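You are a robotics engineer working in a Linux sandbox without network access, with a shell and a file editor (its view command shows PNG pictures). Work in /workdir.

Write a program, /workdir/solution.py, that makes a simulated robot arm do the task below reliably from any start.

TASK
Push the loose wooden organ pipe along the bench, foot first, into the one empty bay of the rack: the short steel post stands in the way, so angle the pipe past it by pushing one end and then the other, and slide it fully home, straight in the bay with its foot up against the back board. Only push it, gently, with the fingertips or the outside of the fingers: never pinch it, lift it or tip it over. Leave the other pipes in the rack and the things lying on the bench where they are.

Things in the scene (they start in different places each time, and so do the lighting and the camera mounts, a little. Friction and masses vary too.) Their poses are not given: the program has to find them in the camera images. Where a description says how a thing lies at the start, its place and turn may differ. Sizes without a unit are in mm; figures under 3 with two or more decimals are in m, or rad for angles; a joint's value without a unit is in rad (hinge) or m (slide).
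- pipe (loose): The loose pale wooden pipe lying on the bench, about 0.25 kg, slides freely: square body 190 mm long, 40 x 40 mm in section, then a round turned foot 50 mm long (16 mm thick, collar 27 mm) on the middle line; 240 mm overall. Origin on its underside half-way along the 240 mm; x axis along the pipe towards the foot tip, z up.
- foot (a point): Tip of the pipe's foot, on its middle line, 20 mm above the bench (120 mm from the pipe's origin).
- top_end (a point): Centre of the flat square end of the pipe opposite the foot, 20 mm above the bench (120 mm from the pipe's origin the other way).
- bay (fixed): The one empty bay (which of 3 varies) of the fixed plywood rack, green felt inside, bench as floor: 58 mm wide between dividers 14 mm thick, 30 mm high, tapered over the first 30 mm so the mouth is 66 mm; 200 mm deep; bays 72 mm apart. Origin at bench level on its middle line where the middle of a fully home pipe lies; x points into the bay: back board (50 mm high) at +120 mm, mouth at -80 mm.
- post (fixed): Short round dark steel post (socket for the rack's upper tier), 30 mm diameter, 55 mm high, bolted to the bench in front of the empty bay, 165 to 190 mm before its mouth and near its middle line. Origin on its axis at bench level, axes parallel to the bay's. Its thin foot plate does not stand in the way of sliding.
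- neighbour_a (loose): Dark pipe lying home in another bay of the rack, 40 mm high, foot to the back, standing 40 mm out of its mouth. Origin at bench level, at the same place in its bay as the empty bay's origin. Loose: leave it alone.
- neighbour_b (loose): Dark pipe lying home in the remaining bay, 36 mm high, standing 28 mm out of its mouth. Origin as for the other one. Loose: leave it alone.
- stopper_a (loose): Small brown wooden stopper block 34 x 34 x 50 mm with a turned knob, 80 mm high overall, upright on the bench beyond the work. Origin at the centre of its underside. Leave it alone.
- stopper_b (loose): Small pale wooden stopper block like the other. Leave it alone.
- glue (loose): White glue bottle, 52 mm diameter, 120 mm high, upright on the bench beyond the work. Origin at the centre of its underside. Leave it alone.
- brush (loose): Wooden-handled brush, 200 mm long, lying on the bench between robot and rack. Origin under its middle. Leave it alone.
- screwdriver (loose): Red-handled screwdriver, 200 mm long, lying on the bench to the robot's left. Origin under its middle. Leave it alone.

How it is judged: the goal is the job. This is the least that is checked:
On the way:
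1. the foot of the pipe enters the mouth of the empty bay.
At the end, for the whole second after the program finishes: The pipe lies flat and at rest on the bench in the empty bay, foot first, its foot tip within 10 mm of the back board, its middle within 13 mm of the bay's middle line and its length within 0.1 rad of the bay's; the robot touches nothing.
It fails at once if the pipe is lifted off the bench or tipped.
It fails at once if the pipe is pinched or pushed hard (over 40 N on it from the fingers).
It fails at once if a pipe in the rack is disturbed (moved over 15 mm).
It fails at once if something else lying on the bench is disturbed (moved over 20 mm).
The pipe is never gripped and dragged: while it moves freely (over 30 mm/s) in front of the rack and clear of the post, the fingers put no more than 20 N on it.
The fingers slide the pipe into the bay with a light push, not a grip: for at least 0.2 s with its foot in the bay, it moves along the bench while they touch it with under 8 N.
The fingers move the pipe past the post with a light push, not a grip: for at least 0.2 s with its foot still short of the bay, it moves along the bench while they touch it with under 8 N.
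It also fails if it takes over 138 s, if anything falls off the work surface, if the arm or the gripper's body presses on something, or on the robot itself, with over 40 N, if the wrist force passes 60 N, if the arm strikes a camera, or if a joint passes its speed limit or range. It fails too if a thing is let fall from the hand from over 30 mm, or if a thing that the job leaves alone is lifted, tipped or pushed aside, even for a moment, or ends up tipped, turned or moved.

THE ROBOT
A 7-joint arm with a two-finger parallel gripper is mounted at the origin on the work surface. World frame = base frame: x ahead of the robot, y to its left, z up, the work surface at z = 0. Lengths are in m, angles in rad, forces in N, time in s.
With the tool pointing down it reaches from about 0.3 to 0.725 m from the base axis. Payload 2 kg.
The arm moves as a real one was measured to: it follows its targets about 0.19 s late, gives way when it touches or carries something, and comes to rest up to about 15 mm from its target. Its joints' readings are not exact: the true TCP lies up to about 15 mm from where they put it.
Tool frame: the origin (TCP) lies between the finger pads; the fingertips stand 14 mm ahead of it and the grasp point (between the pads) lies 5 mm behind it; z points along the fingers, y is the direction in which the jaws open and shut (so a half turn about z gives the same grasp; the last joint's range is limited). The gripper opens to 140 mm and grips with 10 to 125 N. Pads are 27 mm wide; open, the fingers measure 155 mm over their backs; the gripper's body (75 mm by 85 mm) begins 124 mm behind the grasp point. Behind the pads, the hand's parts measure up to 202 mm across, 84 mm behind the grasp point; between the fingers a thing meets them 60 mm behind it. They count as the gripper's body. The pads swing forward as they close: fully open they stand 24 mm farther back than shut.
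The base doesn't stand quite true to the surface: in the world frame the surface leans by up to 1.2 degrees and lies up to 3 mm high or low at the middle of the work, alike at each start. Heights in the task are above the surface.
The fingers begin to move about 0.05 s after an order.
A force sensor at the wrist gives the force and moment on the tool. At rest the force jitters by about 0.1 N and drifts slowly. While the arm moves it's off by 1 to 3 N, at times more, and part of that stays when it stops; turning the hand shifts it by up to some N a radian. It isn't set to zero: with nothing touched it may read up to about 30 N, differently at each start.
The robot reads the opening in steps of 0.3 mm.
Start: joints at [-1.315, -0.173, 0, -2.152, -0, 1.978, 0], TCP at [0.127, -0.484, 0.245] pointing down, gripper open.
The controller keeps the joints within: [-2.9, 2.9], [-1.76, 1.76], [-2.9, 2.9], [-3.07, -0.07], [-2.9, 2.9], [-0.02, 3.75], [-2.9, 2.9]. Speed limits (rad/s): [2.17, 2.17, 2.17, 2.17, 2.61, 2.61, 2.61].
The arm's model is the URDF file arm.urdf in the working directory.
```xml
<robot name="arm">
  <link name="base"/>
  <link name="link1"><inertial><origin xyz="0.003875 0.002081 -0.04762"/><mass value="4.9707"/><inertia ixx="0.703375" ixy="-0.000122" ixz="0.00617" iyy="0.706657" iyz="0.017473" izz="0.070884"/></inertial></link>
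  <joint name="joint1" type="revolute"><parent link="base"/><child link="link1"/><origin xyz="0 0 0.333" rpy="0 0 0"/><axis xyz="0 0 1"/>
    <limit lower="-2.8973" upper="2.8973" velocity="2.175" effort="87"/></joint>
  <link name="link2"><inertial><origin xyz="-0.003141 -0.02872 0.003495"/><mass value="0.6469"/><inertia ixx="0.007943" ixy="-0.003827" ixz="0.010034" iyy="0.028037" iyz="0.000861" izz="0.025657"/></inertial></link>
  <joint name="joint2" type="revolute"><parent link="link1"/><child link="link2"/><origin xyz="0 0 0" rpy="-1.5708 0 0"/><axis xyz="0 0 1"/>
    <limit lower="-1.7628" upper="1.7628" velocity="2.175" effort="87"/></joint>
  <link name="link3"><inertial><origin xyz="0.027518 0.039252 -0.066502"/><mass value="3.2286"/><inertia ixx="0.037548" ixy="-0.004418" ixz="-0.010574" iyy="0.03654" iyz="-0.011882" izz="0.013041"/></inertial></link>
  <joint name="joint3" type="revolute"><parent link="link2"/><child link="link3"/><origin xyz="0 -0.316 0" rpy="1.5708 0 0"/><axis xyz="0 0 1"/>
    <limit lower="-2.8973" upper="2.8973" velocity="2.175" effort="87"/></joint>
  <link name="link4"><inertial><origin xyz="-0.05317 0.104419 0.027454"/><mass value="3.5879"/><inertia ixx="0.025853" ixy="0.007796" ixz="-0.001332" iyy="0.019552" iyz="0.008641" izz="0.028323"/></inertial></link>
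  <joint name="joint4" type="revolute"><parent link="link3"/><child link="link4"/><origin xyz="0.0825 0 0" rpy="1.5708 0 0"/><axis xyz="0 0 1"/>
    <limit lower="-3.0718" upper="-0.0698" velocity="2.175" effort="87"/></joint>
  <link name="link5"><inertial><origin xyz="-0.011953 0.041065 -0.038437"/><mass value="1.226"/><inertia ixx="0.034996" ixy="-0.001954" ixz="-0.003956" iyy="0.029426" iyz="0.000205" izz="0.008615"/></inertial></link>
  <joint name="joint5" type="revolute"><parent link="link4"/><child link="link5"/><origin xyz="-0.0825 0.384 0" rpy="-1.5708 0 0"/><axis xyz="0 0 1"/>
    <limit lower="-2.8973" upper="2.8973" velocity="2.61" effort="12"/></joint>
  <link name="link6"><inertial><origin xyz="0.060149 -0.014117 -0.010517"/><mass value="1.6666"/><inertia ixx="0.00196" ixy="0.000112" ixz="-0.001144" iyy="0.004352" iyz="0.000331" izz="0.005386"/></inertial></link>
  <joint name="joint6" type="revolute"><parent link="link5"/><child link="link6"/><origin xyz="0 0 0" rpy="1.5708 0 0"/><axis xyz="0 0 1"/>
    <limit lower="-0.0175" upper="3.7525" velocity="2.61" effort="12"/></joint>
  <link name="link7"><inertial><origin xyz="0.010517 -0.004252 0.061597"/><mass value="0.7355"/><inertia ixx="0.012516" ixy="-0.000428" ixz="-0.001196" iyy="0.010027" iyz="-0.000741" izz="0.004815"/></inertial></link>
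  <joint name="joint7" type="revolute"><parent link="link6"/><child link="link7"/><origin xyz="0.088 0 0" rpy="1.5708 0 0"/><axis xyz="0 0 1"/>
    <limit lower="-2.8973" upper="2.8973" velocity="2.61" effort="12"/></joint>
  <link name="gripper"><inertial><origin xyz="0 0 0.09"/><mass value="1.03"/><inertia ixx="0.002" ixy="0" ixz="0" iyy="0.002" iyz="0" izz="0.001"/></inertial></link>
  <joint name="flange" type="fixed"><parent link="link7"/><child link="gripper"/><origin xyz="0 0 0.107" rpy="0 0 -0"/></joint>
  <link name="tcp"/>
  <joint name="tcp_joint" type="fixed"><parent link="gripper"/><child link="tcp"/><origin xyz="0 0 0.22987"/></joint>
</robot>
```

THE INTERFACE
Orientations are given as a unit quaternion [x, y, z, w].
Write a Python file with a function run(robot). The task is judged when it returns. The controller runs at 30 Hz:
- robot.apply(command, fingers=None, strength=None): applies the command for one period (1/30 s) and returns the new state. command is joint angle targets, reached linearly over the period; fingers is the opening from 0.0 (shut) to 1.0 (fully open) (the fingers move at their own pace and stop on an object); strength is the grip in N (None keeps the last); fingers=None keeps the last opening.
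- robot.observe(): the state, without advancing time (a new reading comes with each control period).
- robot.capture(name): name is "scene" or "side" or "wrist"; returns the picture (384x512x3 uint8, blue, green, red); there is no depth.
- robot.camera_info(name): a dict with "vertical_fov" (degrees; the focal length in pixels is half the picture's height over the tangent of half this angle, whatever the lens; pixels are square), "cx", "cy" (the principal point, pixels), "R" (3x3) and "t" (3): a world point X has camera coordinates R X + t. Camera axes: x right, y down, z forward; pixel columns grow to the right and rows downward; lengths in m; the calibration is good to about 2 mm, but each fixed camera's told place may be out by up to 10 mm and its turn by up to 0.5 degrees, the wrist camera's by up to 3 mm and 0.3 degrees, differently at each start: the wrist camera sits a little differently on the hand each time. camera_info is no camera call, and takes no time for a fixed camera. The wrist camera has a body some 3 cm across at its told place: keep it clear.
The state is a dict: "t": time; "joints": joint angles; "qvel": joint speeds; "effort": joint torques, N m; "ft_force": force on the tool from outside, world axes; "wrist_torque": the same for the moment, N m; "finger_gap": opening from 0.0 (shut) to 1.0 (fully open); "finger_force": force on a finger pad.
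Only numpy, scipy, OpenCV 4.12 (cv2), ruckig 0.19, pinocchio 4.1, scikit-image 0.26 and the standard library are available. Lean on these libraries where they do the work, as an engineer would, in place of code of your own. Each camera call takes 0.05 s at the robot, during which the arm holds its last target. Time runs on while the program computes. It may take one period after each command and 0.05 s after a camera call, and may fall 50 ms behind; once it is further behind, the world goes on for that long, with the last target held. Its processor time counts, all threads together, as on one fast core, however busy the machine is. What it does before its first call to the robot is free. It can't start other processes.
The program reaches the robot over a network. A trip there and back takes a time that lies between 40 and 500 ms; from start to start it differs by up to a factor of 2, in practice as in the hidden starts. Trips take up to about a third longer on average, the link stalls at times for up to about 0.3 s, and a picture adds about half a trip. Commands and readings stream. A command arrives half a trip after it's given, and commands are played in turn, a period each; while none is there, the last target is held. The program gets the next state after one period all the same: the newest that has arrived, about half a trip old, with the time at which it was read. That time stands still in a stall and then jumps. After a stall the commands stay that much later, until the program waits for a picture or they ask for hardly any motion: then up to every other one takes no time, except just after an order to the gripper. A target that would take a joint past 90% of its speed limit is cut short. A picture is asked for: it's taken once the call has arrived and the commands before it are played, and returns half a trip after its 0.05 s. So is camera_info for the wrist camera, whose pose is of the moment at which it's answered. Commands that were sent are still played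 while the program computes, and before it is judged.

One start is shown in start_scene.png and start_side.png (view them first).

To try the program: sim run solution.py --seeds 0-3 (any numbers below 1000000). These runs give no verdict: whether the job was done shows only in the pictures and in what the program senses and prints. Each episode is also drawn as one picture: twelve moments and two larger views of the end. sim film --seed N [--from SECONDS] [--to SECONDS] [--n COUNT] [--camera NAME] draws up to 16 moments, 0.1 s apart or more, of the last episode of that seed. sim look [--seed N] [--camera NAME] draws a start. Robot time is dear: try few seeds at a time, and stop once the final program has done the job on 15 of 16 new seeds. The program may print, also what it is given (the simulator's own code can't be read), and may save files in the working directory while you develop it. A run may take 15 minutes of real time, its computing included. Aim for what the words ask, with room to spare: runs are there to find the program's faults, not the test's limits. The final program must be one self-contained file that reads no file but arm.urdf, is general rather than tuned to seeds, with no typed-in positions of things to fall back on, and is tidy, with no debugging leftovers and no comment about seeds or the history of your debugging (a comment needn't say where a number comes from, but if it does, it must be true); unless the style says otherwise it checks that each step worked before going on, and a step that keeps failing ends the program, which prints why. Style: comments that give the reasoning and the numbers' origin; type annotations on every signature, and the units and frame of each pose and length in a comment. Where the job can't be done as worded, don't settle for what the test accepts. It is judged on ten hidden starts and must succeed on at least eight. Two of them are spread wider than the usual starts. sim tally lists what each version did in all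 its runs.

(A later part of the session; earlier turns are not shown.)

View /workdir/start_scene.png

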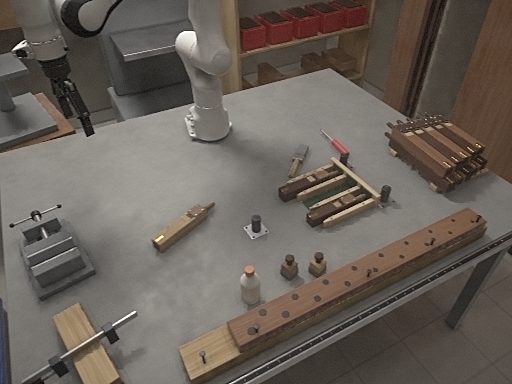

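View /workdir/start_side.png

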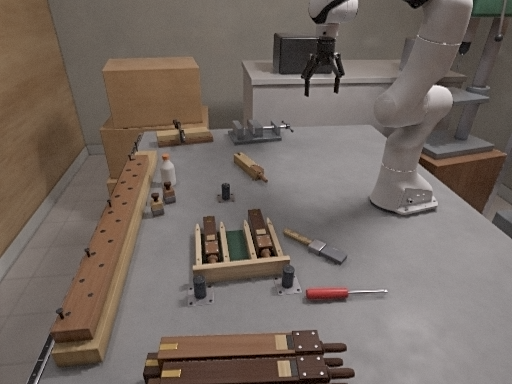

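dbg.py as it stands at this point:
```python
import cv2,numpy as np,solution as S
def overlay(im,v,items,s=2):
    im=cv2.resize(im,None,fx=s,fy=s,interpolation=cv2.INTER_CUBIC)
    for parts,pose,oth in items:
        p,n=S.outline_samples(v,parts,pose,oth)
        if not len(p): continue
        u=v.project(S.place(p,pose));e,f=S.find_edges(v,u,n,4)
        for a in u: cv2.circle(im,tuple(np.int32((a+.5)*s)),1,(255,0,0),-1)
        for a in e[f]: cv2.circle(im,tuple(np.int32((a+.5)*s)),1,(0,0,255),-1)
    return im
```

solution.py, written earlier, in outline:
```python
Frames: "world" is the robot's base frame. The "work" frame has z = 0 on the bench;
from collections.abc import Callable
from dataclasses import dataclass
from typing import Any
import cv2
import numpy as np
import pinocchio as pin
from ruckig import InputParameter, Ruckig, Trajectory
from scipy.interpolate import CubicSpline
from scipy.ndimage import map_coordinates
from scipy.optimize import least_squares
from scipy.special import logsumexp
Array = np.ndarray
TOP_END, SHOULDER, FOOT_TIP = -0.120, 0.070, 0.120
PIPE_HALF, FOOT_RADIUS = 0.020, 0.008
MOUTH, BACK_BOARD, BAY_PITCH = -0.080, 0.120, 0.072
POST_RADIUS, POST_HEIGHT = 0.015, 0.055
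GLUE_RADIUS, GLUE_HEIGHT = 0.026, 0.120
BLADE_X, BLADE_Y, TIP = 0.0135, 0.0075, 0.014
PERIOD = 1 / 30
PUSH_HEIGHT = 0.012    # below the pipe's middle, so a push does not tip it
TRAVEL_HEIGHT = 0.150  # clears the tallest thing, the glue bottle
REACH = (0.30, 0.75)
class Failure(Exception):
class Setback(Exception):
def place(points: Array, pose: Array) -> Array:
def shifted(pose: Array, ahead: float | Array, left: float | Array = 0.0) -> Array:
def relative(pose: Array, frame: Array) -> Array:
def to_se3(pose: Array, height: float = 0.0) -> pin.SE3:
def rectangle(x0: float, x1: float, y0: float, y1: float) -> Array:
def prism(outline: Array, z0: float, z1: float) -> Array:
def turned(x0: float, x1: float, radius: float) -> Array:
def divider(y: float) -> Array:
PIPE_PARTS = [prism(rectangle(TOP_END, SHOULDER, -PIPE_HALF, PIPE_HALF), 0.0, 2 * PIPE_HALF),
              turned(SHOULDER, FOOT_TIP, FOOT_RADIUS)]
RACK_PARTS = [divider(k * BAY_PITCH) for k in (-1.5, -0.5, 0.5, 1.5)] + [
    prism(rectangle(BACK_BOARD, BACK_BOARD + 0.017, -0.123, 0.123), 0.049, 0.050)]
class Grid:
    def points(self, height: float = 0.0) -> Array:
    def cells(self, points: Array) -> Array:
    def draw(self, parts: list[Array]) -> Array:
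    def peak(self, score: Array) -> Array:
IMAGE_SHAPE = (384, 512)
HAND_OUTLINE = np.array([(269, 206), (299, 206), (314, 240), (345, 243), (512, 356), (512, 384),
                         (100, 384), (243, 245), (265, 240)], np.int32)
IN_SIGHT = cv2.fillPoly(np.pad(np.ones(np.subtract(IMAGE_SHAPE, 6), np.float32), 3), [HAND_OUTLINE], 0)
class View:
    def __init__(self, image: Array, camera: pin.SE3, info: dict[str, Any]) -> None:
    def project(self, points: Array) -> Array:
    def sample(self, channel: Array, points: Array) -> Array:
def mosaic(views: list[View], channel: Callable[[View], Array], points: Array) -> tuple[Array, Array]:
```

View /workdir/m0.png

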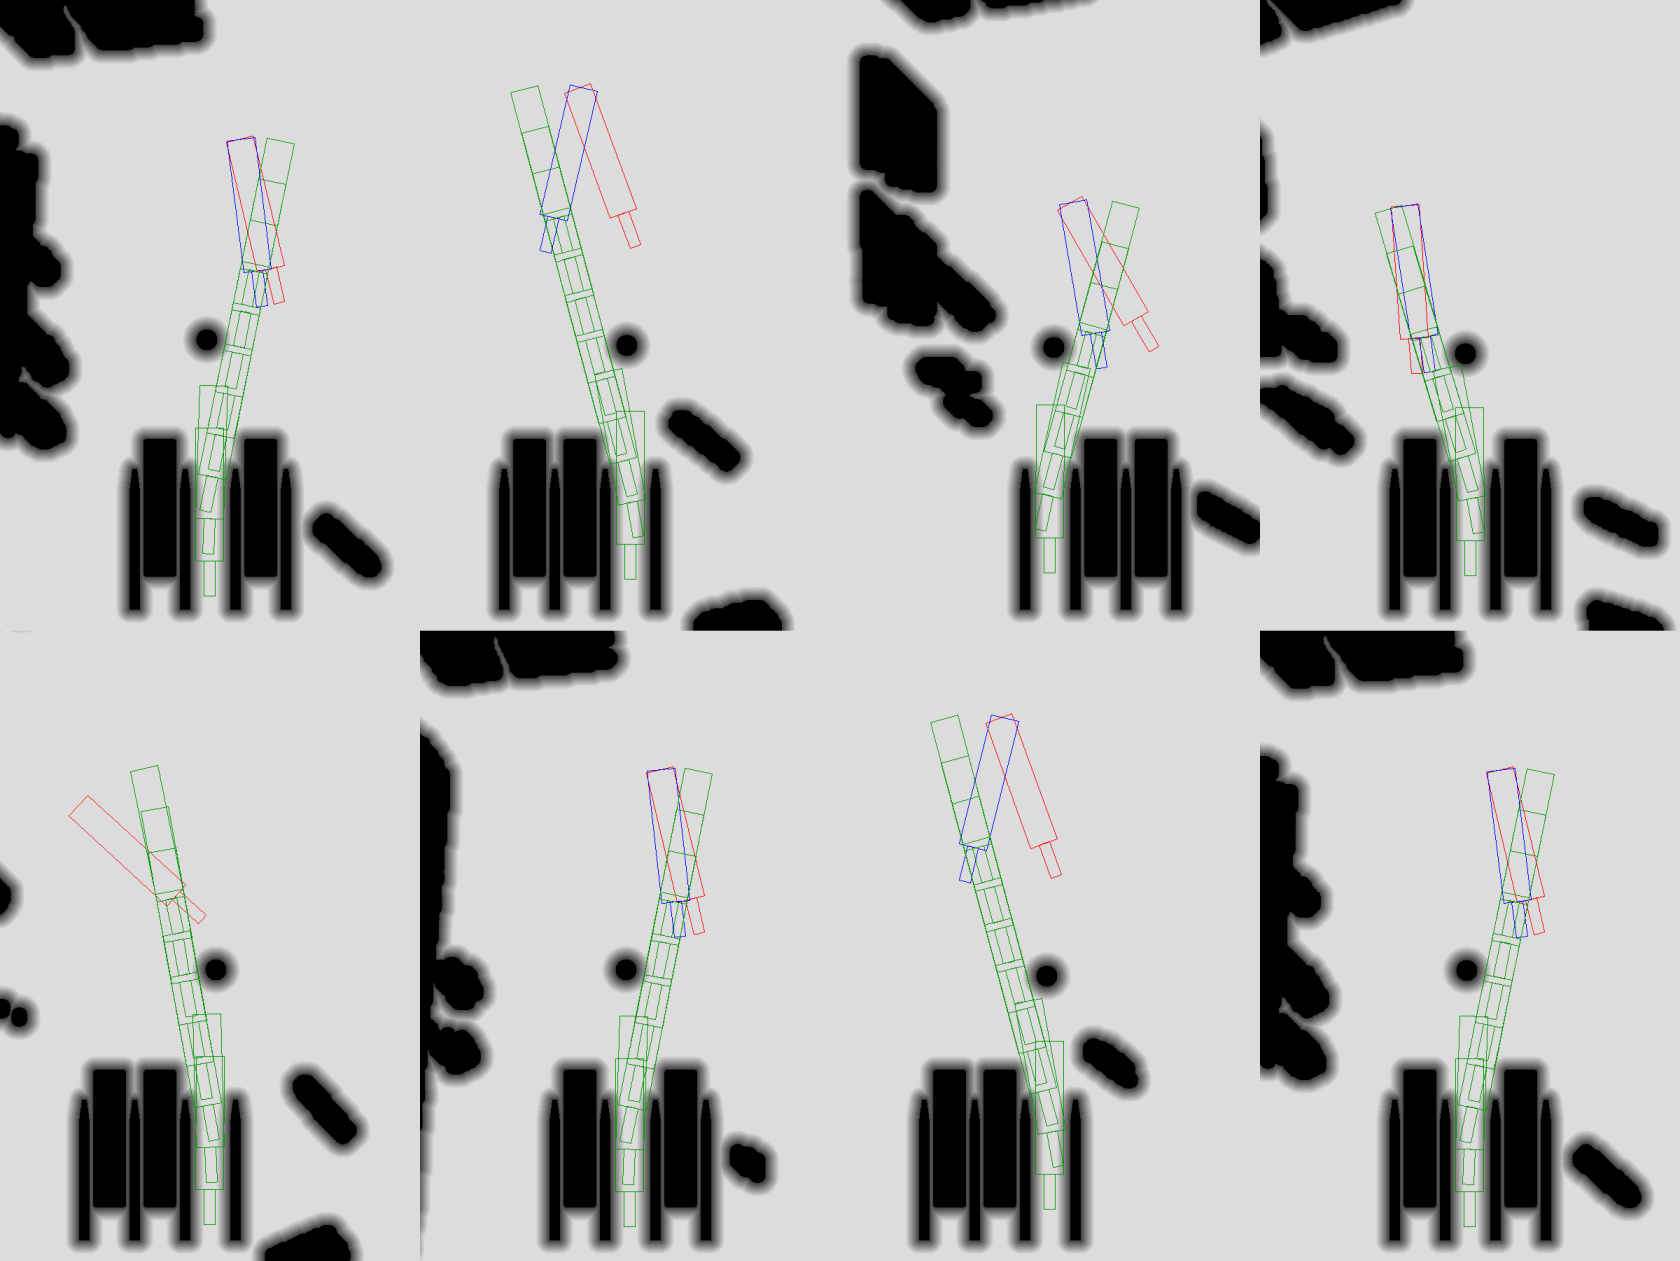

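```bash
cd /workdir; cat > wrap.txt <<'E'

import pickle as _p, time as _t
_run=run;_L=dict(views=[],log=[],ev=[],fits=[])
_look=Arm.look
def _lk(self):
    t=self.state['t'];cap=self.robot.capture;want=self.pose.copy()
    v=_look(self);_L['views'].append(dict(im=self.robot.im,cam=(self.frame*v.camera).homogeneous,frame=self.frame.homogeneous,lens=self.lens,state=self.state,pose=self.pose,want=want));return v
Arm.look=_lk
_tr=Job.track
def _trk(self,v):
    p=self.pipe.copy();_tr(self,v);w=_L['views'][-1];w['pipe']=self.pipe
    print('     trk t=%.1f'%self.arm.state['t'],np.round(self.pipe*1e3),'dev',np.round(relative(self.pipe,p)*1e3,1),'hand',np.round(relative(self.arm.pose[[0,1,3]]+(0,0,np.pi/2),self.pipe)*1e3,1),'err',np.round((w['pose']-w['want'])*1e3,1),'clr %.1f'%(self.room.for_pipe(self.pipe)*1e3))
Job.track=_trk
_fa=Job.find_pipe_again
def _fpa(self):
    p=self.pipe.copy();v=_fa(self);_L['views'][-1]['pipe']=self.pipe;print('     seen',np.round(self.pipe*1e3),'dev',np.round(relative(self.pipe,p)*1e3,1))
    _L['room']=(np.clip(self.room.to_any,0,.02)*8000+60*(self.room.to_any>0)).astype(np.uint8);_L['post']=self.post;_L['rack']=self.rack;return v
Job.find_pipe_again=_fpa
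class _R:
    def __init__(s,r): s.r=r
    def apply(s,c,**k): st=s.r.apply(c,**k);_L['log'].append((c,st));return st
    def observe(s): return s.r.observe()
    def capture(s,n): s.im=s.r.capture(n);return s.im
    def camera_info(s,n): return s.r.camera_info(n)
def run(robot):
    np.set_printoptions(suppress=True,linewidth=200)
    try: _run(_R(robot))
    finally:
        fn='d/run_%d.pkl'%(_t.time()*1000);_p.dump(_L,open(fn,'wb'));print(fn)
E
cat solution.py wrap.txt > dev.py; sim run dev.py --seeds 1
```

```text
seed 1: ran (59.52 s, 0.74 s of it while the program computed)
  peaks (forces smoothed over 0.04 s; joint_speed as a share of its limit): {'wrist_N': 4.4, 'joint_speed': 0.43}
  printed:
     12.6 s  pipe (-434, 71) mm +0.236 rad  post at [-265.   -6.] mm
         seen [-433.   71.  237.] dev [ 0.7 -0.6  1.3]
     15.4 s  pipe (-433, 71) mm +0.237 rad  pushing the top end round by -0.32 rad
         seen [-435.   86. -111.] dev [ -0.1  -2.4 -28.3]
     24.4 s  pipe (-435, 86) mm -0.111 rad  sliding it in
         trk t=28.4 [-435.   86. -109.] dev [0.  0.3 2.4] hand [-140.4    2.2    4.5] err [-0.6  2.3  0.8  6.9] clr 76.0
         trk t=30.8 [-388.   84. -173.] dev [-0.4  1.7  8.9] hand [-127.1    2.6   -3.2] err [-2.6  1.4 -0.7  5.7] clr 48.7
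         trk t=32.9 [-341.   79. -203.] dev [-0.4  2.1  8.3] hand [-127.     2.3   -2.7] err [-2.6  1.3 -0.5  5.6] clr 37.2
         trk t=35.1 [-296.   72. -256.] dev [-1.5  1.7  7.4] hand [-126.     2.1   -2. ] err [-2.5  1.2 -0.3  5.4] clr 32.6
         trk t=37.2 [-250.   62. -311.] dev [-0.4  1.3  6. ] hand [-127.     1.9   -1.2] err [-2.3  1.1 -0.2  4.8] clr 22.4
         trk t=39.4 [-205.   50. -365.] dev [-1.3  1.   7.4] hand [-126.2    2.1   -3.4] err [-1.9  1.  -0.2  4. ] clr 12.0
         trk t=41.2 [-179.   41. -378.] dev [-1.5  0.9  5.4] hand [-125.9    1.9   -2.1] err [-1.7  0.7 -0.   3.3] clr 8.8
         trk t=42.9 [-154.   31. -346.] dev [-1.1  0.5  7.6] hand [-126.4    1.6   -5.3] err [-2.1 -0.   0.8  2.3] clr 6.8
         trk t=44.6 [-129.   21. -274.] dev [-1.   0.3 11.3] hand [-126.5    2.2   -9.9] err [-1.9 -0.1  0.8  1.4] clr 5.3
         trk t=46.5 [-102.   11. -173.] dev [-0.2  0.6  7.4] hand [-127.2    2.    -8.1] err [-1.5 -0.3  0.8 -0.7] clr 5.2
         trk t=48.5 [-75.   3. -54.] dev [-1.  -0.2  2.3] hand [-126.5    1.9   -4.1] err [-1.2 -0.5  0.8 -1.8] clr 7.2
         trk t=50.3 [-47.  -2. -16.] dev [ -0.2  -2.1 -11.5] hand [-127.3    1.5    9.5] err [-1.  -1.   0.8 -2. ] clr 6.0
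     50.3 s  pipe (-47, -2) mm -0.016 rad  seating it
         seen [ 0. -1.  2.] dev [-1.6 -0.9  2.3]
     57.6 s  pipe (0, -1) mm +0.002 rad  gap to the back board 0.1 mm
    Done: the pipe is home.
    d/run_1799218708706.pkl
seed 1 drawn, picture: /workdir/pics/film_9_1.png
1 run
```

View /workdir/pics/film_9_1.png

```bash
cd /workdir; cat > show.py <<'E'
import sys,pickle,glob,numpy as np,cv2,pinocchio as pin
from solution import *
from dbg import overlay
f=sys.argv[1] if len(sys.argv)>1 else sorted(glob.glob('d/run*'))[-1]
L=pickle.load(open(f,'rb'));I=[]
for w in L['views']:
    im=w['im'].copy();v=View(im,pin.SE3(np.linalg.inv(w['frame'])@w['cam']),w['lens'])
    if 'pipe' in w:
        for q in PIPE_PARTS: cv2.polylines(im,[cv2.convexHull(np.int32(v.project(place(q,w['pipe']))*16))],True,(255,0,0),1,cv2.LINE_AA,4)
    cv2.putText(im,'%.1f'%w['state']['t'],(5,15),0,.5,(0,0,255));I.append(im[:320])
I.append(cv2.cvtColor(cv2.resize(L['room'].T[::-1],(512,410))[45:365],8))
while len(I)%4: I.append(I[0]*0)
cv2.imwrite('m0.png',np.vstack([np.hstack(I[i:i+4]) for i in range(0,len(I),4)]))
E
python3 show.py
```

View /workdir/m0.png

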